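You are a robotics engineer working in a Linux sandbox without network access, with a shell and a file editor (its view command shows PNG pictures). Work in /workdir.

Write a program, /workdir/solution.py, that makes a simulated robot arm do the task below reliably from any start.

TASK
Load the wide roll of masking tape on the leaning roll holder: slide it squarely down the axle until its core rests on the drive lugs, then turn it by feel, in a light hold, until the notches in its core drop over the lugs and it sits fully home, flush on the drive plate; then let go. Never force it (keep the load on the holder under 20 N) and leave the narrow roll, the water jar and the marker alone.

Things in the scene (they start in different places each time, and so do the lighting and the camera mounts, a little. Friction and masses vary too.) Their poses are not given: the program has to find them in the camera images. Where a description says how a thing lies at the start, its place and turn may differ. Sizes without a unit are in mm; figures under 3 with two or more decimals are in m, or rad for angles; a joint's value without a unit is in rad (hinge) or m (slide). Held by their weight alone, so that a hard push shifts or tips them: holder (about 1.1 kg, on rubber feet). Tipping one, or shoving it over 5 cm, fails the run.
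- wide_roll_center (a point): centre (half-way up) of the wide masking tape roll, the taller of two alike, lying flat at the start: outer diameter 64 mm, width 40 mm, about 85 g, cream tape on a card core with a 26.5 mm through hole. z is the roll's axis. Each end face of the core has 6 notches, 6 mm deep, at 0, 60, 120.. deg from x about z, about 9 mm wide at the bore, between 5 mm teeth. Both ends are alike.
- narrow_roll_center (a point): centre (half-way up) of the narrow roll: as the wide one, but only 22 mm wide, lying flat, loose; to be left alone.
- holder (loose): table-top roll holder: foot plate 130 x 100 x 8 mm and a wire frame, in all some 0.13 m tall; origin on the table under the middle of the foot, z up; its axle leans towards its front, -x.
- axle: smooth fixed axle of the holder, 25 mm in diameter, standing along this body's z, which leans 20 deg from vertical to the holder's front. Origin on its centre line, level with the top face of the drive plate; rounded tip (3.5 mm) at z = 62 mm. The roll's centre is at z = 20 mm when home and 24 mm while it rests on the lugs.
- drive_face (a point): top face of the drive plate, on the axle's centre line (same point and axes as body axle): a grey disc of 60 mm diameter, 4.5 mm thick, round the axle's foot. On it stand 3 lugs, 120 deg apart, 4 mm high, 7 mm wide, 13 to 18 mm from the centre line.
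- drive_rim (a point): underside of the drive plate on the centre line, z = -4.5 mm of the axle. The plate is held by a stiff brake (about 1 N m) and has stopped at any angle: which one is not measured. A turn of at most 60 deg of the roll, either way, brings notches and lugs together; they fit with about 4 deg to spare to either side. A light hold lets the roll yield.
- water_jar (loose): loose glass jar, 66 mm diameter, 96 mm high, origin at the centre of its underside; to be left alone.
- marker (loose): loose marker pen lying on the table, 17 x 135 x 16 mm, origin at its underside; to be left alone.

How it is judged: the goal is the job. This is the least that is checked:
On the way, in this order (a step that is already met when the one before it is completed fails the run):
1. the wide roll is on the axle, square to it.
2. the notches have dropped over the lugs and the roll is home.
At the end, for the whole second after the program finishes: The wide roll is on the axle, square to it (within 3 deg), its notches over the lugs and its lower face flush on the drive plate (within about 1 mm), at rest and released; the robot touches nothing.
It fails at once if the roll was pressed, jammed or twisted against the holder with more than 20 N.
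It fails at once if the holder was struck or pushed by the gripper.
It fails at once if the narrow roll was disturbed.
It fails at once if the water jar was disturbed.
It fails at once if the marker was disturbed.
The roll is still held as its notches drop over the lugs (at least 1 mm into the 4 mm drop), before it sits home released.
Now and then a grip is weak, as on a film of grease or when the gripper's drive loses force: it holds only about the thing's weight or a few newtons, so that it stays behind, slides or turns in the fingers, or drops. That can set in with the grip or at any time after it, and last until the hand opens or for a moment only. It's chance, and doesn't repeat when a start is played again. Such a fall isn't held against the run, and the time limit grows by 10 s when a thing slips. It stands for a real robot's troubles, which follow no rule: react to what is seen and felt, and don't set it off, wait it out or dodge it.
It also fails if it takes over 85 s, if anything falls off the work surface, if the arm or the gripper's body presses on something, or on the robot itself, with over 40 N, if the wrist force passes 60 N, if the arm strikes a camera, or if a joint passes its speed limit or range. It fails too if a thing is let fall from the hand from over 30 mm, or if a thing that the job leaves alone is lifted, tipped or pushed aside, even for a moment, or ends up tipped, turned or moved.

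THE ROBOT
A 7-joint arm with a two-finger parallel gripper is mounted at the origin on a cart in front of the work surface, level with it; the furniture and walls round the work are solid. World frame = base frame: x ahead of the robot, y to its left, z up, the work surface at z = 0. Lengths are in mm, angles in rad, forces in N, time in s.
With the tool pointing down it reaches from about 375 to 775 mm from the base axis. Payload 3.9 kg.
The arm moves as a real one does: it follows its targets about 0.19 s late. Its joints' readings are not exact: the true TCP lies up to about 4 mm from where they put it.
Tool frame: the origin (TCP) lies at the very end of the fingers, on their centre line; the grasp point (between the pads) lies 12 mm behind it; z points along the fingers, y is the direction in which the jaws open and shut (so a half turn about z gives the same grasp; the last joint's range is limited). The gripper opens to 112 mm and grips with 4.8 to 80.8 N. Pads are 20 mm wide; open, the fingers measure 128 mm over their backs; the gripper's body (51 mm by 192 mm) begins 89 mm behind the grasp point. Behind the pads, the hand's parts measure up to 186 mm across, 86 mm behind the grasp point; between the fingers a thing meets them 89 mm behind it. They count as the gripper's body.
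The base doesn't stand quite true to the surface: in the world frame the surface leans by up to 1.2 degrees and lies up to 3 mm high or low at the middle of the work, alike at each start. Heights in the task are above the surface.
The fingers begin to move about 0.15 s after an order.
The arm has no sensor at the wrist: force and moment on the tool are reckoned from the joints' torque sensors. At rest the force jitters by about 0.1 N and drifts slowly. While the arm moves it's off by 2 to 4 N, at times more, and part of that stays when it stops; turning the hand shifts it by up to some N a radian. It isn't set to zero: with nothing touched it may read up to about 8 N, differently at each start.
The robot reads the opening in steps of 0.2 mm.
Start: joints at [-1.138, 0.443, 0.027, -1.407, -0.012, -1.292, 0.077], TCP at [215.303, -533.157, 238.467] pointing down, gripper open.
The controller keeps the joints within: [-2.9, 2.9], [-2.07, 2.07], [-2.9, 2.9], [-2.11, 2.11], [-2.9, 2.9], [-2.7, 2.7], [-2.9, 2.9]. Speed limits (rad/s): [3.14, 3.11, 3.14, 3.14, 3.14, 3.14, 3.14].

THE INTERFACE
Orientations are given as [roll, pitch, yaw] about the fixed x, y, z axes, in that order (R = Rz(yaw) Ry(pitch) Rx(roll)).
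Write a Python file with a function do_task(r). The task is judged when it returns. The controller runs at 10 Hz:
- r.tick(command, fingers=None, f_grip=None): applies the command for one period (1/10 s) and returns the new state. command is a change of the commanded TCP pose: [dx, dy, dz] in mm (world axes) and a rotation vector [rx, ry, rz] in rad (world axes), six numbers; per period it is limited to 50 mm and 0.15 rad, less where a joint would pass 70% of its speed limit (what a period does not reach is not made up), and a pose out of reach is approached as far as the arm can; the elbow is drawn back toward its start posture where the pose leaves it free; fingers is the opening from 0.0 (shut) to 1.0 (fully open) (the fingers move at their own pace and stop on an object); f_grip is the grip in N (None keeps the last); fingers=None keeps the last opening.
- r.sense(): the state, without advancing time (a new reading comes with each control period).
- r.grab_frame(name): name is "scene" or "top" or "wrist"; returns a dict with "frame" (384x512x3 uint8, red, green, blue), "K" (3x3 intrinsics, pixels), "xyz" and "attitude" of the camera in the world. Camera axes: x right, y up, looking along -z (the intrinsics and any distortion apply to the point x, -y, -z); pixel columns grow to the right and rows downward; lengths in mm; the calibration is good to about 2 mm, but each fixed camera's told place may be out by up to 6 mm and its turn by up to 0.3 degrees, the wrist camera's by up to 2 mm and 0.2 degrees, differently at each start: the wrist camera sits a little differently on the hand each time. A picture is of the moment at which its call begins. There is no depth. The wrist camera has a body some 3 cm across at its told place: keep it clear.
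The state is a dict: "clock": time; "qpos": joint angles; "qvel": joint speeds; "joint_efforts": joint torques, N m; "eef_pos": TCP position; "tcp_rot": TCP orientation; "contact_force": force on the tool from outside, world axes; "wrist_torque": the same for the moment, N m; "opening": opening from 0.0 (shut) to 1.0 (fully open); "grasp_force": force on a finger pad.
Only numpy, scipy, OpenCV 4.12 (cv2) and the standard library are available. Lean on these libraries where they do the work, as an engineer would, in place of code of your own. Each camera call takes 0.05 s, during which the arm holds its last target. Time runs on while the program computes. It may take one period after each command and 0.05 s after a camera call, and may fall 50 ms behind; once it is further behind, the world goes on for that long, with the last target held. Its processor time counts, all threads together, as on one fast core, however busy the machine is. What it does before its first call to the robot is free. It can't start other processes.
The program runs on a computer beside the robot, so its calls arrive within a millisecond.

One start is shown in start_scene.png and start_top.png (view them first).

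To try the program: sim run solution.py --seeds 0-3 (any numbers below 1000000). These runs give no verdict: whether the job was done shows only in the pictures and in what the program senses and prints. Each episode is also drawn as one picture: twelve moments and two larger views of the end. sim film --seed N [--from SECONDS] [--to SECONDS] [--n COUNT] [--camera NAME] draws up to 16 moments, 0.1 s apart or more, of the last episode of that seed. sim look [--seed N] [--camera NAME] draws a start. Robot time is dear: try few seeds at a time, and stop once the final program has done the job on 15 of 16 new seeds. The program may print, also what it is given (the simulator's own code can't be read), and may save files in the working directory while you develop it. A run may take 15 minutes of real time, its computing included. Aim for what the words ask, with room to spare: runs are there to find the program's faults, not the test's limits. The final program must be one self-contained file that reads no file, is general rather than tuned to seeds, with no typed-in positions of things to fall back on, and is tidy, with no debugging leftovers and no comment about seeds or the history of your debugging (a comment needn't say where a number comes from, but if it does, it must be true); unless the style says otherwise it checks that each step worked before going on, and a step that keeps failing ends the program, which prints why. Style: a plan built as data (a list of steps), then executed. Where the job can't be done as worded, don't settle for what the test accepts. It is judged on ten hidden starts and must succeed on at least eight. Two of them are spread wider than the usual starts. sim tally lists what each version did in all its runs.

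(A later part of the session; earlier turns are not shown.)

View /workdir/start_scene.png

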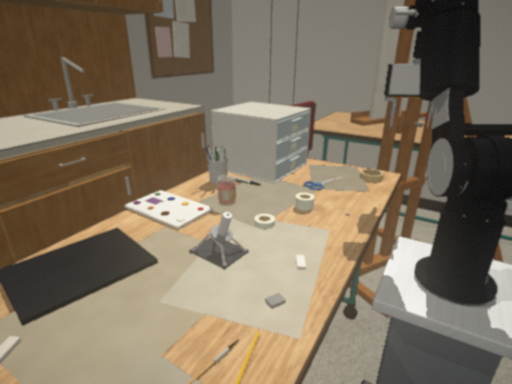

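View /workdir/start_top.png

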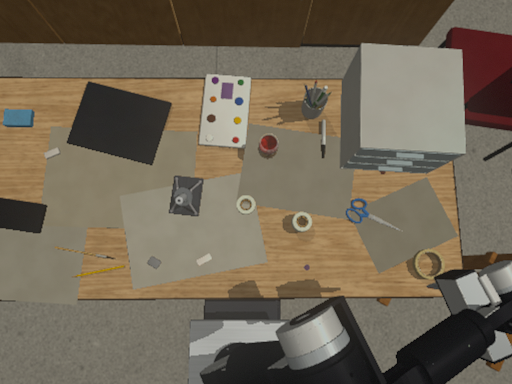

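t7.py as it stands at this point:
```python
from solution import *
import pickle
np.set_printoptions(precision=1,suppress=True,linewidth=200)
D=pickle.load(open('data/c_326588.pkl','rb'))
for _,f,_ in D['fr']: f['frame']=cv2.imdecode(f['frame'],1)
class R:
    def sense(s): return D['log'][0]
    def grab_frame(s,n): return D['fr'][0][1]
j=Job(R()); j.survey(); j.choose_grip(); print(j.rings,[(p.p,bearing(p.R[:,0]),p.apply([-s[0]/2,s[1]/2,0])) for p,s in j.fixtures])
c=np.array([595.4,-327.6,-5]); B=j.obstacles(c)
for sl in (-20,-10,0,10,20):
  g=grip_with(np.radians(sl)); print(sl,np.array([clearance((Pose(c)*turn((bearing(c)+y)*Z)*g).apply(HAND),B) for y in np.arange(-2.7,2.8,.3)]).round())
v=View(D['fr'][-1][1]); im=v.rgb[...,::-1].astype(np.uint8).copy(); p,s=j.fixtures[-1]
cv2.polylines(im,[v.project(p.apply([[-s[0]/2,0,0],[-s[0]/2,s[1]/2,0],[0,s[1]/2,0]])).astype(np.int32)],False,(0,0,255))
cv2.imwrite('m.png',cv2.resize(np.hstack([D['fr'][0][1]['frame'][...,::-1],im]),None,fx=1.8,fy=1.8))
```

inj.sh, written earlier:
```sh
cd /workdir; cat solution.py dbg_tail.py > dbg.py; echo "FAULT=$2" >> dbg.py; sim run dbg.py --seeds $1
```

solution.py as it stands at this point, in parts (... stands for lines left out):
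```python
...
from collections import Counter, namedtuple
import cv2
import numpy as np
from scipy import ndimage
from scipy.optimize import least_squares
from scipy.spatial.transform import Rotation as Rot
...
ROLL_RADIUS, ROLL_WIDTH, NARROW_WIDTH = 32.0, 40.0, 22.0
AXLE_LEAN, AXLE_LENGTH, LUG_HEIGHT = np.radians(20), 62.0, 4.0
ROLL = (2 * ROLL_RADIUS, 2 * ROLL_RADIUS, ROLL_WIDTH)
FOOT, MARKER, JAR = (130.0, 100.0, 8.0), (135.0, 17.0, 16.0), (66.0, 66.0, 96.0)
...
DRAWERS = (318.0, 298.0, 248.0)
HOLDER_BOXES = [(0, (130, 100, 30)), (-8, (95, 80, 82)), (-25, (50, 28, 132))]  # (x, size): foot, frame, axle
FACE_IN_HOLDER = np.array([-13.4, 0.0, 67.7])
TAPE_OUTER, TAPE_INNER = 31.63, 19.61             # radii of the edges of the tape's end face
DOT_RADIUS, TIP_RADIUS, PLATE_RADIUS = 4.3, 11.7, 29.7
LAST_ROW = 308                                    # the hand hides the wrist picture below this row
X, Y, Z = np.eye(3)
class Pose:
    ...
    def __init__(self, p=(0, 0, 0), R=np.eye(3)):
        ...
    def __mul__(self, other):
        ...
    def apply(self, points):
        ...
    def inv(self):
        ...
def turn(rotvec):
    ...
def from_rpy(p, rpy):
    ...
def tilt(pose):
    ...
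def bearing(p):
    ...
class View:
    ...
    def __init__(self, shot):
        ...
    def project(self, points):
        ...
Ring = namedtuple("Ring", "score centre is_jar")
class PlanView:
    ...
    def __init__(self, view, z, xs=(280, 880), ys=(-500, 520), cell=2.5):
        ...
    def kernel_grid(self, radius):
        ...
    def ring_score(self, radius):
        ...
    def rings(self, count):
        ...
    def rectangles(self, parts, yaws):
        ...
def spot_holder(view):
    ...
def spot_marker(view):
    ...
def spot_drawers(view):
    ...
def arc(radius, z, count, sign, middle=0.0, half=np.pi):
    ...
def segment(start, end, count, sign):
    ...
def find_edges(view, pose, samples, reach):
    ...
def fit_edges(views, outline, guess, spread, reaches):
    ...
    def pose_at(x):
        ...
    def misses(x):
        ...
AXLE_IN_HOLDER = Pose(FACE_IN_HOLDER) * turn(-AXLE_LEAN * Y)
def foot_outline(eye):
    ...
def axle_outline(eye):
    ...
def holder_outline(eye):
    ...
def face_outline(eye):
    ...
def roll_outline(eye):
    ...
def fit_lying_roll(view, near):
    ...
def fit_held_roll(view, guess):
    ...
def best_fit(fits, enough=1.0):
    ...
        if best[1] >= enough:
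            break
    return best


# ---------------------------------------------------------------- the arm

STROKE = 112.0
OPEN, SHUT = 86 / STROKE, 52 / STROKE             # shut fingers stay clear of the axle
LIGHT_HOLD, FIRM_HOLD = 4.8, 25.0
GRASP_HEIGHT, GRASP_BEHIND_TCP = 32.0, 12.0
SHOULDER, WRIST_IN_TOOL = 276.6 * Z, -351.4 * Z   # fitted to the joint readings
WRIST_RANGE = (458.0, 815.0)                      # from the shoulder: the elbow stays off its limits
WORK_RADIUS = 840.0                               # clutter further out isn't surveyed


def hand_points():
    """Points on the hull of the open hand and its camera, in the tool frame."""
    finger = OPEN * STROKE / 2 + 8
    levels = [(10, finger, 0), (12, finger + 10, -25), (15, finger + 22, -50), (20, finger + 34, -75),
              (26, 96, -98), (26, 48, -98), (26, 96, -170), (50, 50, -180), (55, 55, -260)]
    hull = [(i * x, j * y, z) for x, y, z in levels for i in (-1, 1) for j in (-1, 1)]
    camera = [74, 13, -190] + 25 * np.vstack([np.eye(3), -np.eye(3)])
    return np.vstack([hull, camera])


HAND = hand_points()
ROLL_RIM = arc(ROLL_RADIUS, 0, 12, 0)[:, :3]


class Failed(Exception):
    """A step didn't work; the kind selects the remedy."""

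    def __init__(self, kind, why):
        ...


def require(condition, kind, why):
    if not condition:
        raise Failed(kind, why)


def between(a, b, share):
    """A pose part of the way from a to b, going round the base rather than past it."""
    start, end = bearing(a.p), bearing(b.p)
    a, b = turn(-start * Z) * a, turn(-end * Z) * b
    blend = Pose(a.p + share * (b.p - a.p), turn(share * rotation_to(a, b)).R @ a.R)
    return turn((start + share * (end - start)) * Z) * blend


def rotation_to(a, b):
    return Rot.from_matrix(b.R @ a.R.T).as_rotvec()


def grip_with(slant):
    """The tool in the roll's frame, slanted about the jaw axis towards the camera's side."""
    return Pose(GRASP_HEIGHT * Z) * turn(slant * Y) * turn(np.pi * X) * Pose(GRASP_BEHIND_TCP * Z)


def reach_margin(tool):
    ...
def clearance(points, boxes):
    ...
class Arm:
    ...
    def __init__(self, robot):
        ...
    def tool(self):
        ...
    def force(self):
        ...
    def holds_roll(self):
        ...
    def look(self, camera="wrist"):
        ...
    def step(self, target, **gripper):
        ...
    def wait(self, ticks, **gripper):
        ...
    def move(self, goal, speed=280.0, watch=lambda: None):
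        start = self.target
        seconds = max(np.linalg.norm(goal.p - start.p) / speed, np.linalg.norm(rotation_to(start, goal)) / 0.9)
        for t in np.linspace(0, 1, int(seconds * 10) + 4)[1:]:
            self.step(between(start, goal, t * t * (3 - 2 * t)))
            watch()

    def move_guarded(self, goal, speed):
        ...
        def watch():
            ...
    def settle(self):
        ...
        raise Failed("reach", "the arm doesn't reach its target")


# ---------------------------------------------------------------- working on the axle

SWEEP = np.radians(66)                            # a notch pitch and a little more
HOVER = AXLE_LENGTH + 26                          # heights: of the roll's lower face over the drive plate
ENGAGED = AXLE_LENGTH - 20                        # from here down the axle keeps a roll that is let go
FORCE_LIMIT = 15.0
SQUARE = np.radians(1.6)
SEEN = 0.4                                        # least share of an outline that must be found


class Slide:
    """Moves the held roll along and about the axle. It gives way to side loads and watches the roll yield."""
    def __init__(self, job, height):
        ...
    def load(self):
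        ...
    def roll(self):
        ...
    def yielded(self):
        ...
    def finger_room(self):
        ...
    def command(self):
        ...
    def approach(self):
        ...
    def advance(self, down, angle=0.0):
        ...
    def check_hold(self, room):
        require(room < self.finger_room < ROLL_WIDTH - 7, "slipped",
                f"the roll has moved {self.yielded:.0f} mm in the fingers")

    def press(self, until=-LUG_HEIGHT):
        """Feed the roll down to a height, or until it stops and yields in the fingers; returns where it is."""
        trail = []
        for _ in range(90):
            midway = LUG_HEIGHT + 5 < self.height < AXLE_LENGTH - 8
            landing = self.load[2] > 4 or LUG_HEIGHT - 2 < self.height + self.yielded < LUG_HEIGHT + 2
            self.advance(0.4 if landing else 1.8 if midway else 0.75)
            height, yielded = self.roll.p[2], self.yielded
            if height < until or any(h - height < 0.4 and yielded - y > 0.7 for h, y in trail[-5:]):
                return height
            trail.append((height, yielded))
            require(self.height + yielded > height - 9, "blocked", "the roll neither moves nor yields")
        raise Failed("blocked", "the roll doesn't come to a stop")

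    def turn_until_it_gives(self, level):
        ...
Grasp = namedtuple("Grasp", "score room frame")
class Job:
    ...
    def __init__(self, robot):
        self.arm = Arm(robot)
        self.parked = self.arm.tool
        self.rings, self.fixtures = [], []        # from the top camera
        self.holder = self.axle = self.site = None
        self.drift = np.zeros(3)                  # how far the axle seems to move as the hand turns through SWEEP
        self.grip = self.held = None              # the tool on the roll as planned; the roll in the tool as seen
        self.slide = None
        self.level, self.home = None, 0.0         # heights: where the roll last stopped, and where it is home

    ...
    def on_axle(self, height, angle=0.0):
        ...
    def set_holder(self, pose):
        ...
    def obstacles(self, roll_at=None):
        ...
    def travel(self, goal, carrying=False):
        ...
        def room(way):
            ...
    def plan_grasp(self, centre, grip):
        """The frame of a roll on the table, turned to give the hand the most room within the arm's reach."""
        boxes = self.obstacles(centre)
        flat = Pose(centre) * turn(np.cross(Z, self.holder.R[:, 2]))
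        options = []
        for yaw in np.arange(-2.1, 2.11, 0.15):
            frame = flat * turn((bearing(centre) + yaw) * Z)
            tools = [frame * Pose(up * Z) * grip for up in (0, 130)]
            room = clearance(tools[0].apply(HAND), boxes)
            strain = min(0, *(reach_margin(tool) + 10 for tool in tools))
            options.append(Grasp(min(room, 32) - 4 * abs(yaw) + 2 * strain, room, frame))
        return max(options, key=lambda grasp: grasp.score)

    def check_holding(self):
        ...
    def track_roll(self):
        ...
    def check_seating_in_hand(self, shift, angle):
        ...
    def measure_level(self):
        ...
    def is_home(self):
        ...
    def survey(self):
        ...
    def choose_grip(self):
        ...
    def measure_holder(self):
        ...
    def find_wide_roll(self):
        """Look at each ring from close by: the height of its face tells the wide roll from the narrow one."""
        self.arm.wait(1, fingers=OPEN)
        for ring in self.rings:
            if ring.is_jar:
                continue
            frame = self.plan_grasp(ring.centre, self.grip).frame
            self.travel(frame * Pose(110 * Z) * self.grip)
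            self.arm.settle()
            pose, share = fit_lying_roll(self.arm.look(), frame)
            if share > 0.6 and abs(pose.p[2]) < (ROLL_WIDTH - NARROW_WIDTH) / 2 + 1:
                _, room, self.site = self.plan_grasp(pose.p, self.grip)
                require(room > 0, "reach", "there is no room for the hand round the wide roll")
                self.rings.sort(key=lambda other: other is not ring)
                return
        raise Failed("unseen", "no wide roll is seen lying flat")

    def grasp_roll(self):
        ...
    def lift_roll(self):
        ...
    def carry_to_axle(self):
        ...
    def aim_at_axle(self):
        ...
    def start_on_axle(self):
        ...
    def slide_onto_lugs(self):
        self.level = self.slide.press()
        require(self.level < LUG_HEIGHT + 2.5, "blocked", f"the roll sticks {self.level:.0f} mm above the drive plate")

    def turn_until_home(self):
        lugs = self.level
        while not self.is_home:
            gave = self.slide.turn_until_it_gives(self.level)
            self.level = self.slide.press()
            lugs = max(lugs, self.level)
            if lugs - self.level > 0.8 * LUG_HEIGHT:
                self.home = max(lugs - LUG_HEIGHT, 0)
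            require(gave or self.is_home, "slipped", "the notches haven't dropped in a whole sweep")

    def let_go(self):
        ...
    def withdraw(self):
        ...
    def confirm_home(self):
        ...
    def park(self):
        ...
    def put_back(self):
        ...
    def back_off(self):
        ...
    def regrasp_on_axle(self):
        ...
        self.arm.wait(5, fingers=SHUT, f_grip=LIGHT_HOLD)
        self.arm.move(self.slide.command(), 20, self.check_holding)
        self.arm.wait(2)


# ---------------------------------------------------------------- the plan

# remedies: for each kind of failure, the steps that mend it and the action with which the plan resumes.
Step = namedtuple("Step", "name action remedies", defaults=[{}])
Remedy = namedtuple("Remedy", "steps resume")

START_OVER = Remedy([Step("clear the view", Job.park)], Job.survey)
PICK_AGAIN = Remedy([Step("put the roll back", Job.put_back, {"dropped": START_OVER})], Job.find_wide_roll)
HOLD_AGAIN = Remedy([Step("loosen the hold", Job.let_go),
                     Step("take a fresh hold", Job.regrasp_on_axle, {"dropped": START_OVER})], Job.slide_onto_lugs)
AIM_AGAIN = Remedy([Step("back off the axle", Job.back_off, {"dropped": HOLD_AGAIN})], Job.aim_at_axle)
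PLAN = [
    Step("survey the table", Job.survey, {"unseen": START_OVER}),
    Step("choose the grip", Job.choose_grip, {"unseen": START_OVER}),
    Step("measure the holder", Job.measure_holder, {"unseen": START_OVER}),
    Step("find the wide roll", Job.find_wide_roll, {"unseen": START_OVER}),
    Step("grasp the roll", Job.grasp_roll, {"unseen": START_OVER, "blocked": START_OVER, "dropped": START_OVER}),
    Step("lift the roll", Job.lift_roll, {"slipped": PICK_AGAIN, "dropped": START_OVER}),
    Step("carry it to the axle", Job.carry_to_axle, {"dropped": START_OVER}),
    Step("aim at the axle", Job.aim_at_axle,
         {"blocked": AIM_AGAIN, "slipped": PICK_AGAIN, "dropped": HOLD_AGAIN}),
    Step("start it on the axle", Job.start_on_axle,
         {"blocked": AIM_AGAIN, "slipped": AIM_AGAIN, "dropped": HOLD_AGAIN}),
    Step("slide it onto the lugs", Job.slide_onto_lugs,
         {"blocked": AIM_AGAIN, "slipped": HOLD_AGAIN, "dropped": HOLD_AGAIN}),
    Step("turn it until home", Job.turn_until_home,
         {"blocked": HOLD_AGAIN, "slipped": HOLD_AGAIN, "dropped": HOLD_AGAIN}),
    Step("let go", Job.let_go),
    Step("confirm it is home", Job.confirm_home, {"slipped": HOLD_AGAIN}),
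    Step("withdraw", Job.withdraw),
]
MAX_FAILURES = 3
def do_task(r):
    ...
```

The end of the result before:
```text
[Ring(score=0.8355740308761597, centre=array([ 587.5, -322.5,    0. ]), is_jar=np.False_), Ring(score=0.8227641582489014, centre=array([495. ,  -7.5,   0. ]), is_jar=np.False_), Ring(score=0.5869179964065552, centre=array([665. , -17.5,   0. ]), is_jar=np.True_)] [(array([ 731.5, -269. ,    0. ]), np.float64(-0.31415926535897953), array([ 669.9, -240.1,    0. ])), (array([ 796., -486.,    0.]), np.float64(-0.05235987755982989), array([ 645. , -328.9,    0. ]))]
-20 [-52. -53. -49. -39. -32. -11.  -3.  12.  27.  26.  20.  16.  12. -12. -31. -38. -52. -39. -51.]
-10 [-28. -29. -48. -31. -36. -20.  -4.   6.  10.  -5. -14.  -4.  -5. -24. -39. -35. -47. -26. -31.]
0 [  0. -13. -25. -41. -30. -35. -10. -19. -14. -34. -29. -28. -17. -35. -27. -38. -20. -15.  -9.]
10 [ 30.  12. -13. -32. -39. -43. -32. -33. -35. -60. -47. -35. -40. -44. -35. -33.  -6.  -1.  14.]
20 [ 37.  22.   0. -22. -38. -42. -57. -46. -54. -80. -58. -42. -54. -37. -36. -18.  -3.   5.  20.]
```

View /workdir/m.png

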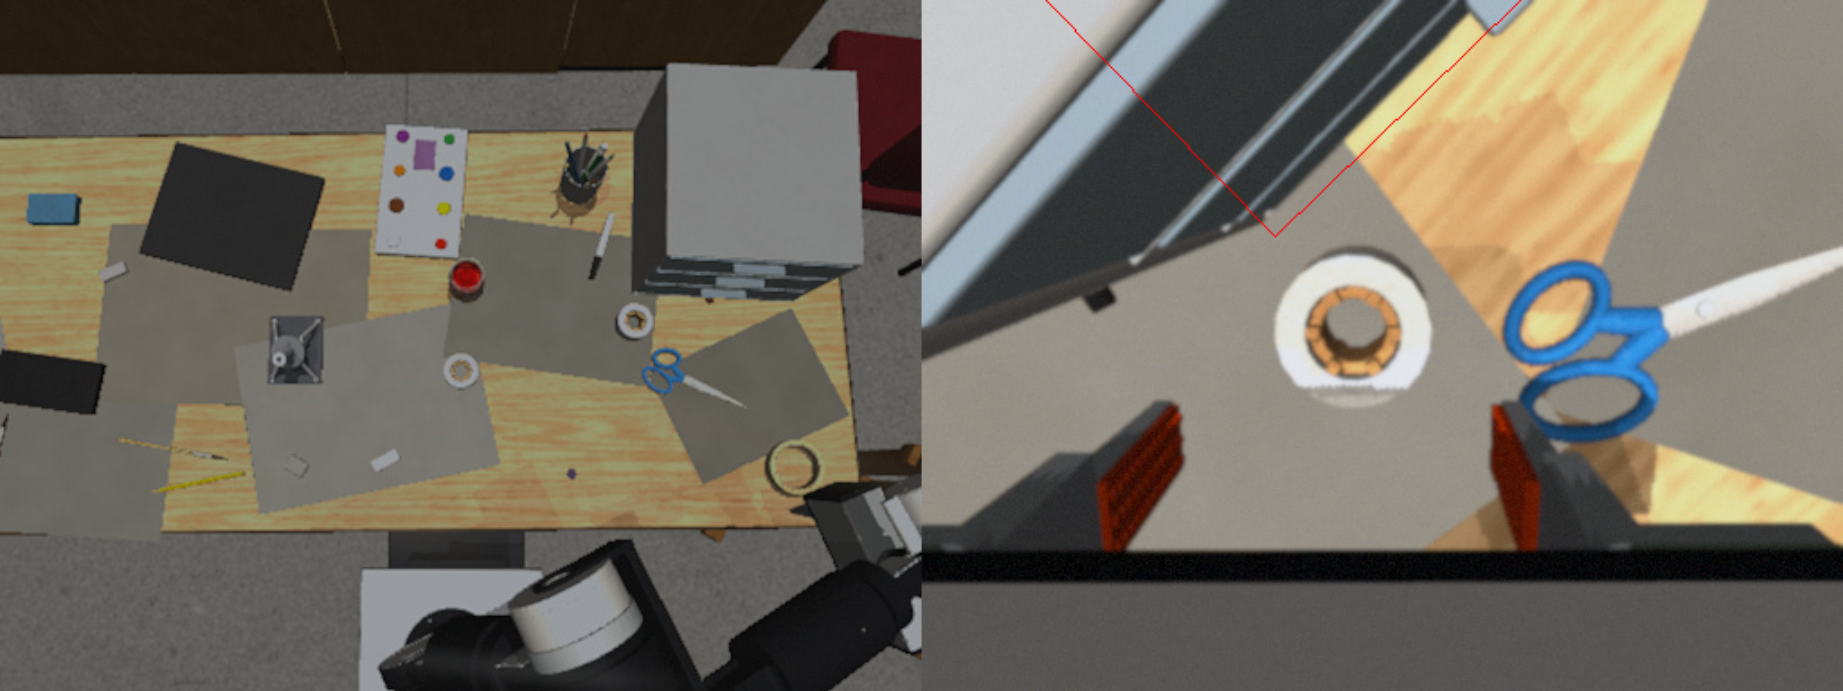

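```bash
cd /workdir; python3 - <<'E'
s=open('solution.py').read()
def rep(a,b):
    global s
    assert s.count(a)==1,(a,s.count(a)); s=s.replace(a,b)
def block(a,b,new):
    global s
    i=s.index(a); j=s.index(b,i); s=s[:i]+new+s[j:]
block("    levels = [(10","HAND = hand",'''    levels = [(10, finger, 0), (12, finger + 10, -25), (15, finger + 22, -50), (20, finger + 34, -75)]
    fingers = [(i * x, j * y, z) for x, y, z in levels for i in (-1, 1) for j in (-1, 1)]
    body = [(x, y, z) for x in (-26, 0, 26) for y in np.linspace(-96, 96, 9) for z in (-98, -135, -175)]
    wrist = [arc(50, z, 12, 0)[:, :3] for z in (-180, -220, -260)]
    camera = [74, 13, -190] + 23 * np.vstack([np.eye(3), -np.eye(3)])
    return np.vstack([fingers, body, *wrist, camera])


''')
block("def between(","def rotation_to",'''def between(a, b, share):
    """A tool pose part of the way from a to b, going round the base and never through the last joint's limit."""
    def unfold(pose):
        ahead = turn(-bearing(pose.p) * Z) * pose * DOWN
        return np.concatenate([[bearing(pose.p)], ahead.p, Rot.from_matrix(ahead.R).as_rotvec()])

    blend = (1 - share) * unfold(a) + share * unfold(b)
    return turn(blend[0] * Z) * Pose(blend[1:4]) * turn(blend[4:]) * DOWN


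''')
rep("turn(slant * Y) * turn(np.pi * X)","turn(slant * Y) * DOWN")
rep("STROKE = 112.0\n","DOWN = turn(np.pi * X)\nSTROKE = 112.0\n")
rep('''        seconds = max(np.linalg.norm(goal.p - start.p) / speed, np.linalg.norm(rotation_to(start, goal)) / 0.9)
''','''        angle = 2 * np.linalg.norm(rotation_to(start, between(start, goal, 0.5)))
        seconds = max(np.linalg.norm(goal.p - start.p) / speed, angle / 0.9)
''')
rep("np.arange(-2.1, 2.11, 0.15)","np.linspace(-2.55, 2.55, 35)")
rep('''            if ring.is_jar:
                continue
            frame = self.plan_grasp(ring.centre, self.grip).frame
''','''            _, room, frame = self.plan_grasp(ring.centre, self.grip)
            if ring.is_jar or room < LEAST_ROOM:
                continue
''')
rep("require(room > 0,","require(room > LEAST_ROOM,")
rep('"no wide roll is seen lying flat"','"no wide roll is seen lying flat with room for the hand round it"')
rep("WORK_RADIUS = 840.0 ","LEAST_ROOM = 3.0\nWORK_RADIUS = 840.0 ")
rep("Grasp(min(room, 32) - 4 * abs(yaw) + 2 * strain","Grasp(min(room, 32) + 3 * min(room, 15) - 4 * abs(yaw) + 2 * strain")
open('solution.py','w').write(s)
E
python3 t7.py | tail -3; bash inj.sh 24 "('lift_roll',0,65.5,99)";  bash inj.sh 7 "('slide_onto_lugs',.5,66,.6)"; bash inj.sh 9 "('turn_until_home',.2,64.6,99)"
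```

```text
0 [  1.  -3. -25. -41. -37. -35. -11.  -0. -12. -32. -29. -26. -16. -35. -34. -38. -22.  -5.  -0.]
10 [ 31.  12. -13. -32. -39. -43. -33. -19. -34. -59. -48. -22. -41. -44. -36. -33.  -6.   6.  21.]
20 [ 37.  22.   0. -22. -38. -43. -59. -35. -53. -79. -56. -44. -53. -43. -36. -18.  -3.   5.  20.]
seed 24: ran (49.6 s, 0.85 s of it while the program computed)
  peaks (forces smoothed over 0.04 s; joint_speed as a share of its limit): {'wrist_N': 7.85, 'joint_speed': 0.26}
  printed:
    INJECT ('lift_roll', 0, 65.5, 99) 18.4
    'lift the roll' failed: the roll has moved 14 mm and 0 deg in the fingers. Trying again.
    The wide roll is home: seen -0.7 mm from the drive plate.
    survey 0.0 | choose_gr 0.0 | measure_h 7.9 q0.79-0.94 | find_wide 15.1 q1.00-1.00 | grasp_rol 18.4 q0.92-0.92 | lift_roll 19.1 q0.92-0.92 | put_back 21.7 | find_wide 22.6 q1.00-1.00 | grasp_rol 25.9 q0.91-0.91 | lift_roll 27.4 q0.82-0.82 | carry_to_ 34.4 | aim_at_ax 36.5 q0.78-0.85 | start_on_ 40.0 q0.76-0.84 | slide_ont 45.9 q0.63-0.83 | turn_unti 45.9 | let_go 46.6 | confirm_h 46.6 q0.71-0.72 | withdraw 48.3
    press 40.6@0(F1.7 y0.2) -0.8@0(F8.2 y1.3)
    326588 holder [540.5  295.73   0.27] [-0.01 -0.8 ] drift [ 1.41 -2.06 -0.43] slant 9 site (array([ 593.47, -334.29,   -4.89]), np.float64(-2.5), 26) q4 -1.79
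seed 24 drawn, picture: /workdir/pics/film_27_24.png
1 run
seed 7: ran (38.93 s, 1.08 s of it while the program computed)
  peaks (forces smoothed over 0.04 s; joint_speed as a share of its limit): {'wrist_N': 6.75, 'joint_speed': 0.29}
  printed:
    INJECT ('slide_onto_lugs', 0.5, 66, 0.6) 25.5
    The wide roll is home: seen -0.3 mm from the drive plate.
    survey 0.0 | choose_gr 0.0 | measure_h 7.9 q0.80-0.97 | find_wide 10.9 q0.83-0.84 | grasp_rol 14.2 q0.93-0.93 | lift_roll 15.7 q0.82-0.82 | carry_to_ 18.9 | aim_at_ax 21.5 q0.73-0.80 | start_on_ 25.0 q0.74-0.81 | slide_ont 29.2 q0.20-0.82 | turn_unti 35.2 q0.69-0.79 | let_go 36.0 | confirm_h 36.0 q0.71-0.71 | withdraw 37.6
    press 40.4@0(F-0.1 y-0.0) 4.1@0(F1.5 y-0.9) 0.3@41(F4.0 y1.1)
    329180 holder [578.72 240.75   0.88] [-0.33 -0.44] drift [ 1.26  0.65 -1.07] slant 0 site (array([ 533.35, -148.28,   -2.14]), np.float64(-0.0), 42) q4 -1.88
seed 7 drawn, picture: /workdir/pics/film_28_7.png
1 run
seed 9: ran (48.51 s, 0.96 s of it while the program computed)
  peaks (forces smoothed over 0.04 s; joint_speed as a share of its limit): {'wrist_N': 7.49, 'joint_speed': 0.29}
  printed:
    'lift the roll' failed: the roll has moved 8 mm and 0 deg in the fingers. Trying again.
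    INJECT ('turn_until_home', 0.2, 64.6, 99) 39.1
    The wide roll is home: seen -0.9 mm from the drive plate.
    survey 0.0 | choose_gr 0.0 | measure_h 8.0 q0.83-0.96 | find_wide 12.1 q0.97-0.97 | grasp_rol 15.4 q0.86-0.86 | lift_roll 16.2 q0.91-0.91 | put_back 18.7 | find_wide 19.6 q0.96-0.96 | grasp_rol 22.9 q0.88-0.88 | lift_roll 24.4 q0.83-0.83 | carry_to_ 28.4 | aim_at_ax 30.5 q0.74-0.80 | start_on_ 34.1 q0.74-0.79 | slide_ont 38.7 q0.67-0.81 | turn_unti 44.7 q0.66-0.76 | let_go 45.5 | confirm_h 45.5 q0.71-0.71 | withdraw 47.2
    press 40.5@0(F0.4 y0.1) 3.5@0(F6.8 y0.9) 3.7@4(F0.6 y3.1) -0.3@37(F-1.8 y3.1)
    302092 holder [520.22 312.2    2.39] [-0.39 -0.77] drift [-0.39  0.65 -0.5 ] slant 0 site (array([ 499.74, -153.76,   -1.84]), np.float64(-0.6), 33) q4 -1.95
seed 9 drawn, picture: /workdir/pics/film_29_9.png
1 run
```

```bash
cd /workdir; python3 - <<'E'
s=open('solution.py').read()
def rep(a,b):
    global s
    assert s.count(a)==1,(a,s.count(a)); s=s.replace(a,b)
def block(a,b,new):
    global s
    i=s.index(a); j=s.index(b,i) if b else len(s); s=s[:i]+new+s[j:]
rep('''        require(room < self.finger_room < ROLL_WIDTH - 7, "slipped",
                f"the roll has moved {self.yielded:.0f} mm in the fingers")''','''        require(self.finger_room > room, "slipped", f"the roll has ridden {self.yielded:.0f} mm up the fingers")''')
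rep('''            if height < until or any(h - height < 0.4 and yielded - y > 0.7 for h, y in trail[-5:]):
''','''            give, periods = (0.7, 5) if height < ON_LUGS else (3.0, 15)  # higher up it may only be rubbing
            if height < until or any(h - height < 0.4 and yielded - y > give for h, y in trail[-periods:]):
''')
rep("self.level < LUG_HEIGHT + 2.5","self.level < ON_LUGS")
rep("ENGAGED = AXLE_LENGTH - 20                        # from here down the axle keeps a roll that is let go\n","ENGAGED = 28.0                                    # from here down the roll may be let go\nON_LUGS = LUG_HEIGHT + 2.5\n")
block("# remedies: for each","",'''# A step's remedies list, for each kind of failure, what to try the first time, the second time and so on.
# A remedy is the steps that mend the failure, and the action with which the plan resumes after them.
Step = namedtuple("Step", "name action remedies", defaults=[{}])
Remedy = namedtuple("Remedy", "steps resume")

START_OVER = [Remedy([Step("clear the view", Job.park)], Job.survey)] * 2
HOLD_AGAIN = [Remedy([Step("loosen the hold", Job.let_go),
                      Step("take a fresh hold", Job.regrasp_on_axle, {"dropped": START_OVER})],
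                     Job.slide_onto_lugs)] * 2
PUT_BACK = Step("put the roll back", Job.put_back, {"dropped": START_OVER})
BACK_OFF = Step("back off the axle", Job.back_off, {"dropped": HOLD_AGAIN})
PICK_AGAIN = [Remedy([PUT_BACK], Job.find_wide_roll)] * 3
AIM_AGAIN = [Remedy([BACK_OFF], Job.aim_at_axle), Remedy([BACK_OFF, PUT_BACK], Job.measure_holder)]

PLAN = [
    Step("survey the table", Job.survey, {"unseen": START_OVER}),
    Step("choose the grip", Job.choose_grip, {"unseen": START_OVER}),
    Step("measure the holder", Job.measure_holder, {"unseen": START_OVER}),
    Step("find the wide roll", Job.find_wide_roll, {"unseen": START_OVER}),
    Step("grasp the roll", Job.grasp_roll, {"unseen": START_OVER, "blocked": START_OVER, "dropped": START_OVER}),
    Step("lift the roll", Job.lift_roll, {"slipped": PICK_AGAIN, "dropped": START_OVER}),
    Step("carry it to the axle", Job.carry_to_axle, {"dropped": START_OVER}),
    Step("aim at the axle", Job.aim_at_axle,
         {"blocked": AIM_AGAIN, "slipped": PICK_AGAIN, "dropped": HOLD_AGAIN}),
    Step("start it on the axle", Job.start_on_axle,
         {"blocked": AIM_AGAIN, "slipped": AIM_AGAIN, "dropped": HOLD_AGAIN}),
    Step("slide it onto the lugs", Job.slide_onto_lugs,
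         {"blocked": AIM_AGAIN, "slipped": HOLD_AGAIN, "dropped": HOLD_AGAIN}),
    Step("turn it until home", Job.turn_until_home,
         {"blocked": HOLD_AGAIN, "slipped": HOLD_AGAIN, "dropped": HOLD_AGAIN}),
    Step("let go", Job.let_go),
    Step("confirm it is home", Job.confirm_home, {"slipped": HOLD_AGAIN}),
    Step("withdraw", Job.withdraw),
]


def do_task(r):
    job, queue, failures = Job(r), list(PLAN), Counter()
    while queue:
        step = queue.pop(0)
        try:
            step.action(job)
        except Failed as failure:
            untried = step.remedies.get(failure.kind, [])[failures[step.name, failure.kind]:]
            if not untried:
                print(f"Giving up at '{step.name}': {failure}.")
                return
            print(f"'{step.name}' failed: {failure}. Trying again.")
            failures[step.name, failure.kind] += 1
            queue = untried[0].steps + PLAN[[s.action for s in PLAN].index(untried[0].resume):]
    print(f"The wide roll is home after a turn of {np.degrees(job.slide.angle):.0f} deg: it first stopped "
          f"{job.first_level:+.1f} mm from the drive plate and now sits at {job.level:+.1f} mm.")
''')
rep('''        self.level, self.home = None, 0.0         # heights: where the roll last stopped, and where it is home
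''','''        self.first_level = self.level = None      # heights at which the roll first and last stopped
        self.home = 0.0                           # and at which it is home
''')
rep('''        self.level = self.slide.press()
        require(self.level < ON''','''        self.first_level = self.level = self.slide.press()
        require(self.level < ON''')
open('solution.py','w').write(s)
E
awk 'length>120{print FILENAME": "FNR}' solution.py; sed -n '1,35p;205,760p' solution.py
```

```text
solution.py: 132
"""Load the wide roll of masking tape on the leaning roll holder.

Units: mm, rad, N, s. The job is the list PLAN at the end of the file.
"""
from collections import Counter, namedtuple

import cv2
import numpy as np
from scipy import ndimage
from scipy.optimize import least_squares
from scipy.spatial.transform import Rotation as Rot

cv2.setNumThreads(1)

# Sizes from the task.
ROLL_RADIUS, ROLL_WIDTH, NARROW_WIDTH = 32.0, 40.0, 22.0
AXLE_LEAN, AXLE_LENGTH, LUG_HEIGHT = np.radians(20), 62.0, 4.0
ROLL = (2 * ROLL_RADIUS, 2 * ROLL_RADIUS, ROLL_WIDTH)
FOOT, MARKER, JAR = (130.0, 100.0, 8.0), (135.0, 17.0, 16.0), (66.0, 66.0, 96.0)

# Sizes as measured in the cameras' pictures.
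DRAWERS = (318.0, 298.0, 248.0)
HOLDER_BOXES = [(0, (130, 100, 30)), (-8, (95, 80, 82)), (-25, (50, 28, 132))]  # (x, size): foot, frame, axle
FACE_IN_HOLDER = np.array([-13.4, 0.0, 67.7])
TAPE_OUTER, TAPE_INNER = 31.63, 19.61             # radii of the edges of the tape's end face
DOT_RADIUS, TIP_RADIUS, PLATE_RADIUS = 4.3, 11.7, 29.7
LAST_ROW = 308                                    # the hand hides the wrist picture below this row

X, Y, Z = np.eye(3)


class Pose:
    """A rigid frame: position p and rotation matrix R."""

    def __init__(self, p=(0, 0, 0), R=np.eye(3)):
    return pose_at(x), (abs(misses(x)) < 0.8).sum() / sum(map(len, samples))


AXLE_IN_HOLDER = Pose(FACE_IN_HOLDER) * turn(-AXLE_LEAN * Y)


def foot_outline(eye):
    sides = []
    for out in (X, Y, -X, -Y):
        along = np.cross(Z, out)
        away, half = abs(out @ FOOT) / 2, abs(along @ FOOT) / 2 - 8
        middle = away * out + (FOOT[2] - 2 * (eye @ out > away)) * Z
        sides.append(segment(middle - half * along, middle + half * along, 24, 1))
    return np.vstack(sides)


def axle_outline(eye):
    return np.vstack([arc(DOT_RADIUS, AXLE_LENGTH, 24, 1), arc(TIP_RADIUS, AXLE_LENGTH - 2.5, 32, -1),
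                      arc(PLATE_RADIUS, 0, 48, -1, bearing(eye), 2.0)])


def holder_outline(eye):
    axle = axle_outline(AXLE_IN_HOLDER.inv().apply(eye))
    axle[:, :3], axle[:, 3:6] = AXLE_IN_HOLDER.apply(axle[:, :3]), axle[:, 3:6] @ AXLE_IN_HOLDER.R.T
    return np.vstack([foot_outline(eye), axle])


def face_outline(eye):
    """The roll's upper end face; a roll's frame has its origin in the middle of the lower one."""
    return np.vstack([arc(TAPE_OUTER, ROLL_WIDTH, 60, 0), arc(TAPE_INNER, ROLL_WIDTH, 48, 1)])


def roll_outline(eye):
    """The upper end face, and the rounded lower rim and the sides as far as the eye sees them."""
    edges = [face_outline(eye)]
    half = np.arccos(ROLL_RADIUS / max(np.hypot(*eye[:2]), ROLL_RADIUS))
    if half > 0.5:
        left, right = (turn((bearing(eye) + a) * Z).apply(ROLL_RADIUS * X) for a in (half, -half))
        edges += [arc(ROLL_RADIUS - 0.7, 0.6, 36, 0, bearing(eye), half),
                  segment(left + 3 * Z, left + 35 * Z, 8, 0), segment(right + 3 * Z, right + 35 * Z, 8, 0)]
    return np.vstack(edges)


def fit_lying_roll(view, near):
    """A roll lying flat near a frame, placed by its upper face: a narrow one comes out sunk into the table."""
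    fits = []
    for width in (ROLL_WIDTH, NARROW_WIDTH):
        ring, = PlanView(view, width, *((c - 60, c + 60) for c in near.p[:2]), cell=1.5).rings(1)
        guess = Pose(ring.centre + (width - ROLL_WIDTH) * Z, near.R)
        fits.append(fit_edges([view], face_outline, guess, [6, 6, 8, 0.005, 0.005, 0.001], (6, 4, 2, 2)))
    return best_fit(fits)


def fit_held_roll(view, guess):
    """The roll between the pads, which fix it along and square to their y."""
    return fit_edges([view], roll_outline, guess, [3, 1, 3, 0.002, 0.03, 0.001], (8, 5, 3, 2))


def best_fit(fits, enough=1.0):
    """The first of the fits that is good enough, or else the best."""
    best = None, -1
    for fit in fits:
        best = max(best, fit, key=lambda f: f[1])
        if best[1] >= enough:
            break
    return best


# ---------------------------------------------------------------- the arm

DOWN = turn(np.pi * X)
STROKE = 112.0
OPEN, SHUT = 86 / STROKE, 52 / STROKE             # shut fingers stay clear of the axle
LIGHT_HOLD, FIRM_HOLD = 4.8, 25.0
GRASP_HEIGHT, GRASP_BEHIND_TCP = 32.0, 12.0
SHOULDER, WRIST_IN_TOOL = 276.6 * Z, -351.4 * Z   # fitted to the joint readings
WRIST_RANGE = (458.0, 815.0)                      # from the shoulder: the elbow stays off its limits
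LEAST_ROOM = 3.0
WORK_RADIUS = 840.0                               # clutter further out isn't surveyed


def hand_points():
    """Points on the hull of the open hand and its camera, in the tool frame."""
    finger = OPEN * STROKE / 2 + 8
    levels = [(10, finger, 0), (12, finger + 10, -25), (15, finger + 22, -50), (20, finger + 34, -75)]
    fingers = [(i * x, j * y, z) for x, y, z in levels for i in (-1, 1) for j in (-1, 1)]
    body = [(x, y, z) for x in (-26, 0, 26) for y in np.linspace(-96, 96, 9) for z in (-98, -135, -175)]
    wrist = [arc(50, z, 12, 0)[:, :3] for z in (-180, -220, -260)]
    camera = [74, 13, -190] + 23 * np.vstack([np.eye(3), -np.eye(3)])
    return np.vstack([fingers, body, *wrist, camera])


HAND = hand_points()
ROLL_RIM = arc(ROLL_RADIUS, 0, 12, 0)[:, :3]


class Failed(Exception):
    """A step didn't work; the kind selects the remedy."""

    def __init__(self, kind, why):
        super().__init__(why)
        self.kind = kind


def require(condition, kind, why):
    if not condition:
        raise Failed(kind, why)


def between(a, b, share):
    """A tool pose part of the way from a to b, going round the base and never through the last joint's limit."""
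    def unfold(pose):
        ahead = turn(-bearing(pose.p) * Z) * pose * DOWN
        return np.concatenate([[bearing(pose.p)], ahead.p, Rot.from_matrix(ahead.R).as_rotvec()])

    blend = (1 - share) * unfold(a) + share * unfold(b)
    return turn(blend[0] * Z) * Pose(blend[1:4]) * turn(blend[4:]) * DOWN


def rotation_to(a, b):
    return Rot.from_matrix(b.R @ a.R.T).as_rotvec()


def grip_with(slant):
    """The tool in the roll's frame, slanted about the jaw axis towards the camera's side."""
    return Pose(GRASP_HEIGHT * Z) * turn(slant * Y) * DOWN * Pose(GRASP_BEHIND_TCP * Z)


def reach_margin(tool):
    distance = np.linalg.norm(tool.apply(WRIST_IN_TOOL) - SHOULDER)
    return min(distance - WRIST_RANGE[0], WRIST_RANGE[1] - distance)


def clearance(points, boxes):
    """Least distance from the points to (pose, size) boxes that stand on the table."""
    gaps = [WORK_RADIUS - np.hypot(*points.T[:2]).max()]
    for pose, size in boxes:
        out = abs(pose.inv().apply(points)) - np.multiply(size, [0.5, 0.5, 1])
        gaps.append((np.linalg.norm(np.maximum(out, 0), axis=1) + np.minimum(out.max(1), 0)).min())
    return min(gaps)


class Arm:
    """Absolute tool targets on top of the robot's relative commands."""

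    def __init__(self, robot):
        self.robot, self.state = robot, robot.sense()
        self.target = self.tool

    @property
    def tool(self):
        return from_rpy(self.state["eef_pos"], self.state["tcp_rot"])

    @property
    def force(self):
        return np.asarray(self.state["contact_force"], float)

    @property
    def holds_roll(self):
        return abs(self.state["opening"] * STROKE - 2 * ROLL_RADIUS) < 4

    def look(self, camera="wrist"):
        self.state = self.robot.sense()
        return View(self.robot.grab_frame(camera))

    def step(self, target, **gripper):
        command = np.concatenate([target.p - self.target.p, rotation_to(self.target, target)])
        self.state, self.target = self.robot.tick(command, **gripper), target

    def wait(self, ticks, **gripper):
        for _ in range(ticks):
            self.step(self.target, **gripper)

    def move(self, goal, speed=280.0, watch=lambda: None):
        start = self.target
        angle = 2 * np.linalg.norm(rotation_to(start, between(start, goal, 0.5)))
        seconds = max(np.linalg.norm(goal.p - start.p) / speed, angle / 0.9)
        for t in np.linspace(0, 1, int(seconds * 10) + 4)[1:]:
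            self.step(between(start, goal, t * t * (3 - 2 * t)))
            watch()

    def move_guarded(self, goal, speed):
        free = self.force

        def watch():
            if np.linalg.norm(self.force - free) > 12:
                self.step(self.tool)
                raise Failed("blocked", "the hand met something on its way")

        self.move(goal, speed, watch)

    def settle(self):
        """Come to rest on the target, making up for what the controller cut short."""
        goal = self.target
        for _ in range(3):
            self.wait(5)
            if np.linalg.norm(self.tool.p - goal.p) < 5 and np.linalg.norm(rotation_to(self.tool, goal)) < 0.015:
                return
            self.wait(4)
            self.target = self.tool
            self.move(goal, 100)
        raise Failed("reach", "the arm doesn't reach its target")


# ---------------------------------------------------------------- working on the axle

SWEEP = np.radians(66)                            # a notch pitch and a little more
HOVER = AXLE_LENGTH + 26                          # heights: of the roll's lower face over the drive plate
ENGAGED = 28.0                                    # from here down the roll may be let go
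ON_LUGS = LUG_HEIGHT + 2.5
FORCE_LIMIT = 15.0
SQUARE = np.radians(1.6)
SEEN = 0.4                                        # least share of an outline that must be found


class Slide:
    """Moves the held roll along and about the axle. It gives way to side loads and watches the roll yield."""

    def __init__(self, job, height):
        self.job, self.arm = job, job.arm
        self.grip = job.held.inv()
        self.height, self.angle, self.side = height, 0.0, np.zeros(3)
        self.zero = self.arm.force

    @property
    def load(self):
        """Force on the roll, in the axle's axes."""
        return (self.arm.force - self.zero) @ self.job.axle.R

    @property
    def roll(self):
        """Where the roll is, in the axle's frame."""
        return self.job.on_axle(0, self.angle).inv() * self.arm.tool * self.job.held

    @property
    def yielded(self):
        """How far the roll has been pushed up between the pads."""
        return (self.grip * self.job.held).p[2]

    @property
    def finger_room(self):
        """Height of the fingers' lowest corner over the roll's lower face."""
        return self.job.held.inv().apply(HAND)[:, 2].min()

    def command(self):
        return Pose(self.job.axle.R @ self.side) * self.job.on_axle(self.height, self.angle) * self.grip

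    def approach(self):
        """Come down to just over the axle's tip, let sticking joints catch up, and zero the force there."""
        stop, waited = AXLE_LENGTH + 2, 0
        while waited < 30:
            self.height = max(stop, self.height - np.clip((self.height - stop) / 4, 1.2, 4))
            waited += self.height == stop
            self.arm.step(self.command())
            self.zero = self.zero + 0.4 * (self.arm.force - self.zero)
            self.job.track_roll()
            require(self.yielded > -2 and tilt(self.roll) < 0.05, "blocked", "the roll shifts in the fingers")
            miss = self.roll.p * [1, 1, 0]
            if waited and np.linalg.norm(miss) < 0.6 + 0.03 * waited:
                return
            if waited > 6:
                self.side -= 0.08 * miss
        raise Failed("blocked", "the roll doesn't come into line with the axle")

    def advance(self, down, angle=0.0):
        """One period of motion in contact, then a look at the roll."""
        side_load = self.load * [1, 1, 0]
        self.side += 0.04 * side_load * (1 - 3 / max(np.linalg.norm(side_load), 3))
        self.height, self.angle = self.height - down, self.angle + angle
        self.arm.step(self.command())
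        if np.linalg.norm(self.load) > FORCE_LIMIT:
            self.arm.step(self.arm.tool)
            raise Failed("blocked", "the roll binds on the holder")
        self.job.track_roll()
        self.check_hold(3)

    def check_hold(self, room):
        require(self.finger_room > room, "slipped", f"the roll has ridden {self.yielded:.0f} mm up the fingers")

    def press(self, until=-LUG_HEIGHT):
        """Feed the roll down to a height, or until it stops and yields in the fingers; returns where it is."""
        trail = []
        for _ in range(90):
            midway = LUG_HEIGHT + 5 < self.height < AXLE_LENGTH - 8
            landing = self.load[2] > 4 or LUG_HEIGHT - 2 < self.height + self.yielded < LUG_HEIGHT + 2
            self.advance(0.4 if landing else 1.8 if midway else 0.75)
            height, yielded = self.roll.p[2], self.yielded
            give, periods = (0.7, 5) if height < ON_LUGS else (3.0, 15)  # higher up it may only be rubbing
            if height < until or any(h - height < 0.4 and yielded - y > give for h, y in trail[-periods:]):
                return height
            trail.append((height, yielded))
            require(self.height + yielded > height - 9, "blocked", "the roll neither moves nor yields")
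        raise Failed("blocked", "the roll doesn't come to a stop")

    def turn_until_it_gives(self, level):
        """Turn the roll, leaning on the lugs, until the load falls away or it sinks; False if it never does."""
        self.advance(0)
        loads = [self.load[2]]
        while self.angle < SWEEP:
            self.advance(0.15 * (self.load[2] < loads[0] - 1.5), np.radians(1.3))
            if self.load[2] < max(loads[-3:]) - 3.5 or self.roll.p[2] < level - 0.9:
                # One lug loses its tooth before the others do: go on to the middle of the notches.
                for _ in range(2 if len(loads) > 4 else 0):
                    self.advance(0.6, np.radians(1.2))
                return True
            if self.roll.p[2] > level - 0.5 and tilt(self.roll) < SQUARE:
                self.check_hold(7)
            loads.append(self.load[2])
        return False


# ---------------------------------------------------------------- the steps

Grasp = namedtuple("Grasp", "score room frame")


class Job:
    """What is known about the scene, and the steps that act on it."""

    def __init__(self, robot):
        self.arm = Arm(robot)
        self.parked = self.arm.tool
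        self.rings, self.fixtures = [], []        # from the top camera
        self.holder = self.axle = self.site = None
        self.drift = np.zeros(3)                  # how far the axle seems to move as the hand turns through SWEEP
        self.grip = self.held = None              # the tool on the roll as planned; the roll in the tool as seen
        self.slide = None
        self.first_level = self.level = None      # heights at which the roll first and last stopped
        self.home = 0.0                           # and at which it is home

    # -- helpers

    def on_axle(self, height, angle=0.0):
        return self.axle * Pose(height * Z + self.drift * angle / SWEEP) * turn(-angle * Z)

    def set_holder(self, pose):
        """The axle's frame is turned so that half-way through the sweep the camera faces away from the base."""
        self.holder = pose
        self.axle = pose * AXLE_IN_HOLDER * turn((bearing(pose.p) - bearing(pose.R[:, 0]) + SWEEP / 2) * Z)

    def obstacles(self, roll_at=None):
        """Boxes round all that has been seen, except the roll at roll_at."""
        holder = [(self.holder * Pose(x * X), size) for x, size in HOLDER_BOXES if self.holder]
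        rings = [(Pose(ring.centre), JAR if ring.is_jar else ROLL) for ring in self.rings
                 if roll_at is None or np.linalg.norm(ring.centre - roll_at) > 40]
        return holder + rings + self.fixtures

    def travel(self, goal, carrying=False):
        """Go to goal by the lowest way that is clear."""
        start = self.arm.target
        points = np.vstack([HAND, self.held.apply(ROLL_RIM)]) if carrying else HAND
        boxes = self.obstacles(self.site.p if carrying else None)

        def room(way):
            return min(clearance(between(a, b, t).apply(points), boxes)
                       for a, b in zip(way, way[1:]) for t in np.linspace(0, 1, 20))

        wanted = min(25, *(clearance(end.apply(points), boxes) - 4 for end in (start, goal)))
        for height in (0, 130, 170, 210, 250, 300):
            over = [Pose([*end.p[:2], height], end.R) for end in (start, goal) if end.p[2] < height - 5]
            if room([start, *over, goal]) >= wanted:
                break
        for pose in (*over, goal):
            self.arm.move(pose, watch=self.check_holding if carrying else lambda: None)

    def plan_grasp(self, centre, grip):
        """The frame of a roll on the table, turned to give the hand the most room within the arm's reach."""
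        boxes = self.obstacles(centre)
        flat = Pose(centre) * turn(np.cross(Z, self.holder.R[:, 2]))
        options = []
        for yaw in np.linspace(-2.55, 2.55, 35):
            frame = flat * turn((bearing(centre) + yaw) * Z)
            tools = [frame * Pose(up * Z) * grip for up in (0, 130)]
            room = clearance(tools[0].apply(HAND), boxes)
            strain = min(0, *(reach_margin(tool) + 10 for tool in tools))
            options.append(Grasp(min(room, 32) + 3 * min(room, 15) - 4 * abs(yaw) + 2 * strain, room, frame))
        return max(options, key=lambda grasp: grasp.score)

    def check_holding(self):
        require(self.arm.holds_roll, "dropped", "the roll isn't in the fingers")

    def track_roll(self):
        """Measure where the roll sits in the hand."""
        self.check_holding()
        view = self.arm.look()
        last = self.arm.tool * self.held
        pivot = Pose(GRASP_HEIGHT * Z)
        guesses = (last * Pose(dz * Z) * pivot * turn(a * Y) * pivot.inv()
                   for a in (0, 0.2, -0.2) for dz in (0, -8, 8, -16))
        pose, share = best_fit((fit_held_roll(view, guess) for guess in guesses), 0.55)
        require(share > SEEN, "slipped", "the roll isn't seen where it was held")
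        self.held = self.arm.tool.inv() * pose

    def check_seating_in_hand(self, shift, angle):
        self.track_roll()
        moved = self.grip * self.held
        distance = np.linalg.norm(moved.apply(GRASP_HEIGHT * Z) - GRASP_HEIGHT * Z)
        require(distance < shift and tilt(moved) < angle, "slipped",
                f"the roll has moved {distance:.0f} mm and {np.degrees(tilt(moved)):.0f} deg in the fingers")

    def measure_level(self):
        """Measure the height of the roll that sits free on the axle."""
        view = self.arm.look()
        angle = np.clip(-bearing((self.axle.inv() * self.arm.tool * self.grip.inv()).R[:, 0]), 0, SWEEP)
        pose, share = best_fit(fit_edges([view], roll_outline, self.on_axle(height, angle),
                                         [0.7, 0.7, 4, 0.01, 0.01, 0.001], (6, 4, 2, 2)) for height in (0, LUG_HEIGHT))
        require(share > SEEN, "dropped", "the roll isn't seen on the axle")
        self.level = self.axle.inv().apply(pose.p)[2]

    @property
    def is_home(self):
        return self.level < self.home + 0.4 * LUG_HEIGHT

    # -- steps of the job

    def survey(self):
        view = self.arm.look("top")
        score, holder = spot_holder(view)
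        require(score > 0.5, "unseen", "the holder isn't seen from above")
        self.set_holder(holder)
        self.rings = [ring for ring in PlanView(view, (ROLL_WIDTH + NARROW_WIDTH) / 2).rings(5)
                      if ring.score > 0.32 and np.linalg.norm(ring.centre - holder.p) > 55]
        self.fixtures = [(pose, size) for (score, pose), size
                         in ((spot_marker(view), MARKER), (spot_drawers(view), DRAWERS)) if score > 0.45]

    def choose_grip(self):
        """Near the base the elbow can't fold enough to keep the hand in line with the roll: slant it, but little."""
        rolls = [ring.centre for ring in self.rings if not ring.is_jar][:2]
        require(rolls, "unseen", "no roll is seen from above")
        options = []
        for slant in range(0, 31, 3):
            grip = grip_with(np.radians(slant))
            if all(reach_margin(self.on_axle(height, angle) * grip) > 0
                   for height in (0, HOVER) for angle in (0, SWEEP / 2, SWEEP)):
                options.append((sum(self.plan_grasp(centre, grip).score for centre in rolls) - 2 * slant, grip))
        require(options, "reach", "the holder stands out of reach")
        self.grip = max(options, key=lambda option: option[0])[1]

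    def measure_holder(self):
        """Look from both ends of the sweep, so that the camera's mounting error cancels at each."""
        views = []
        for pose in (self.on_axle(HOVER - 10, SWEEP), self.on_axle(HOVER + 20) * Pose([20, 70, 0]),
                     self.on_axle(HOVER - 10)):
            self.travel(pose * self.grip)
            self.arm.settle()
            views.append(self.arm.look())
        pose, _ = fit_edges(views[1:], foot_outline, self.holder, [10, 10, 4, 0.005, 0.005, 0.1], (16, 12, 8, 4))
        pose, share = fit_edges(views[1:], holder_outline, pose, [10, 10, 4, 0.015, 0.015, 0.1], (5, 3, 2, 2))
        turned, turned_share = fit_edges(views[:1], holder_outline, pose, [3, 3, 1, 0.003, 0.003, 0.005], (8, 5, 3, 2))
        require(min(share, turned_share) > 0.5, "unseen", "the holder's outline doesn't fit the wrist pictures")
        self.set_holder(pose)
        self.drift = (self.axle.inv() * turned * AXLE_IN_HOLDER).p

    def find_wide_roll(self):
        """Look at each ring from close by: the height of its face tells the wide roll from the narrow one."""
        self.arm.wait(1, fingers=OPEN)
        for ring in self.rings:
            _, room, frame = self.plan_grasp(ring.centre, self.grip)
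            if ring.is_jar or room < LEAST_ROOM:
                continue
            self.travel(frame * Pose(110 * Z) * self.grip)
            self.arm.settle()
            pose, share = fit_lying_roll(self.arm.look(), frame)
            if share > 0.6 and abs(pose.p[2]) < (ROLL_WIDTH - NARROW_WIDTH) / 2 + 1:
                _, room, self.site = self.plan_grasp(pose.p, self.grip)
                require(room > LEAST_ROOM, "reach", "there is no room for the hand round the wide roll")
                self.rings.sort(key=lambda other: other is not ring)
                return
        raise Failed("unseen", "no wide roll is seen lying flat with room for the hand round it")

    def grasp_roll(self):
        self.travel(self.site * Pose(110 * Z) * self.grip)
        self.arm.move_guarded(self.site * Pose(40 * Z) * self.grip, 150)
        self.arm.settle()
        self.site, share = fit_edges([self.arm.look()], roll_outline, self.site,
                                     [4, 4, 3, 0.001, 0.001, 0.001], (8, 5, 3, 2))
        require(share > SEEN, "unseen", "the wide roll isn't seen under the hand")
        self.arm.move_guarded(self.site * self.grip, 60)
        self.arm.wait(3)
        self.arm.wait(5, fingers=SHUT, f_grip=LIGHT_HOLD)
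        self.check_holding()

    def lift_roll(self):
        self.held = self.grip.inv()
        self.arm.move(self.site * Pose(14 * Z) * self.grip, 50)
        self.arm.wait(3, f_grip=FIRM_HOLD)
        self.check_seating_in_hand(4, 0.07)
        require(self.arm.state["grasp_force"] > FIRM_HOLD / 2, "slipped", "the grip is weak")
        self.arm.move(self.site * Pose(70 * Z) * self.grip, 150, self.check_holding)

    def carry_to_axle(self):
        self.travel(self.on_axle(HOVER + 15) * self.grip, carrying=True)
        self.arm.settle()

    def aim_at_axle(self):
        self.check_seating_in_hand(8, 0.2)
        grip = self.held.inv()
        require(all(reach_margin(self.on_axle(0, angle) * grip) > -20 for angle in (0, SWEEP)),
                "slipped", "the roll has turned too far in the fingers")
        self.arm.move(self.on_axle(HOVER) * grip, 60, self.check_holding)
        self.slide = Slide(self, HOVER)
        self.slide.approach()

    def start_on_axle(self):
        self.arm.wait(1, f_grip=LIGHT_HOLD)
        require(self.slide.press(ENGAGED) < ENGAGED, "blocked", "the roll sticks on the axle's tip")

    def slide_onto_lugs(self):
        self.first_level = self.level = self.slide.press()
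        require(self.level < ON_LUGS, "blocked", f"the roll sticks {self.level:.0f} mm above the drive plate")

    def turn_until_home(self):
        lugs = self.level
        while not self.is_home:
            gave = self.slide.turn_until_it_gives(self.level)
            self.level = self.slide.press()
            lugs = max(lugs, self.level)
            if lugs - self.level > 0.8 * LUG_HEIGHT:
                self.home = max(lugs - LUG_HEIGHT, 0)
            require(gave or self.is_home, "slipped", "the notches haven't dropped in a whole sweep")

    def let_go(self):
        self.arm.step(self.arm.tool)
        self.arm.wait(6, fingers=OPEN)
        require(self.arm.state["opening"] > OPEN - 0.05, "blocked", "the fingers don't open")

    def withdraw(self):
        height = (self.axle.inv() * self.arm.target * self.grip.inv()).p[2]
        self.arm.move(Pose(self.axle.R[:, 2] * max(HOVER - height, 0)) * self.arm.target, 100)
        self.arm.settle()

    def confirm_home(self):
        self.measure_level()
        require(self.is_home, "slipped", f"the roll sits {self.level:.0f} mm above the drive plate")

    # -- steps that only remedies use

    def park(self):
        """Clear the top camera's view."""
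        self.arm.wait(3, fingers=OPEN)
        self.arm.move(Pose(max(220 - self.arm.target.p[2], 0) * Z) * self.arm.target)
        self.travel(self.parked)
        self.arm.wait(3)

    def put_back(self):
        """Set the roll down where it came from; in a light hold it levels itself on the table."""
        if np.hypot(*(self.arm.target.p - self.site.p)[:2]) > 25:
            self.travel(self.site * Pose(70 * Z) * self.grip, carrying=True)
            self.arm.move(self.site * Pose(35 * Z) * self.grip, 100, self.check_holding)
        self.arm.wait(1, f_grip=LIGHT_HOLD)
        self.arm.move(self.site * self.grip, 30)
        self.arm.wait(2)
        self.arm.wait(5, fingers=OPEN)
        self.arm.move(self.site * Pose(110 * Z) * self.grip, 150)

    def back_off(self):
```

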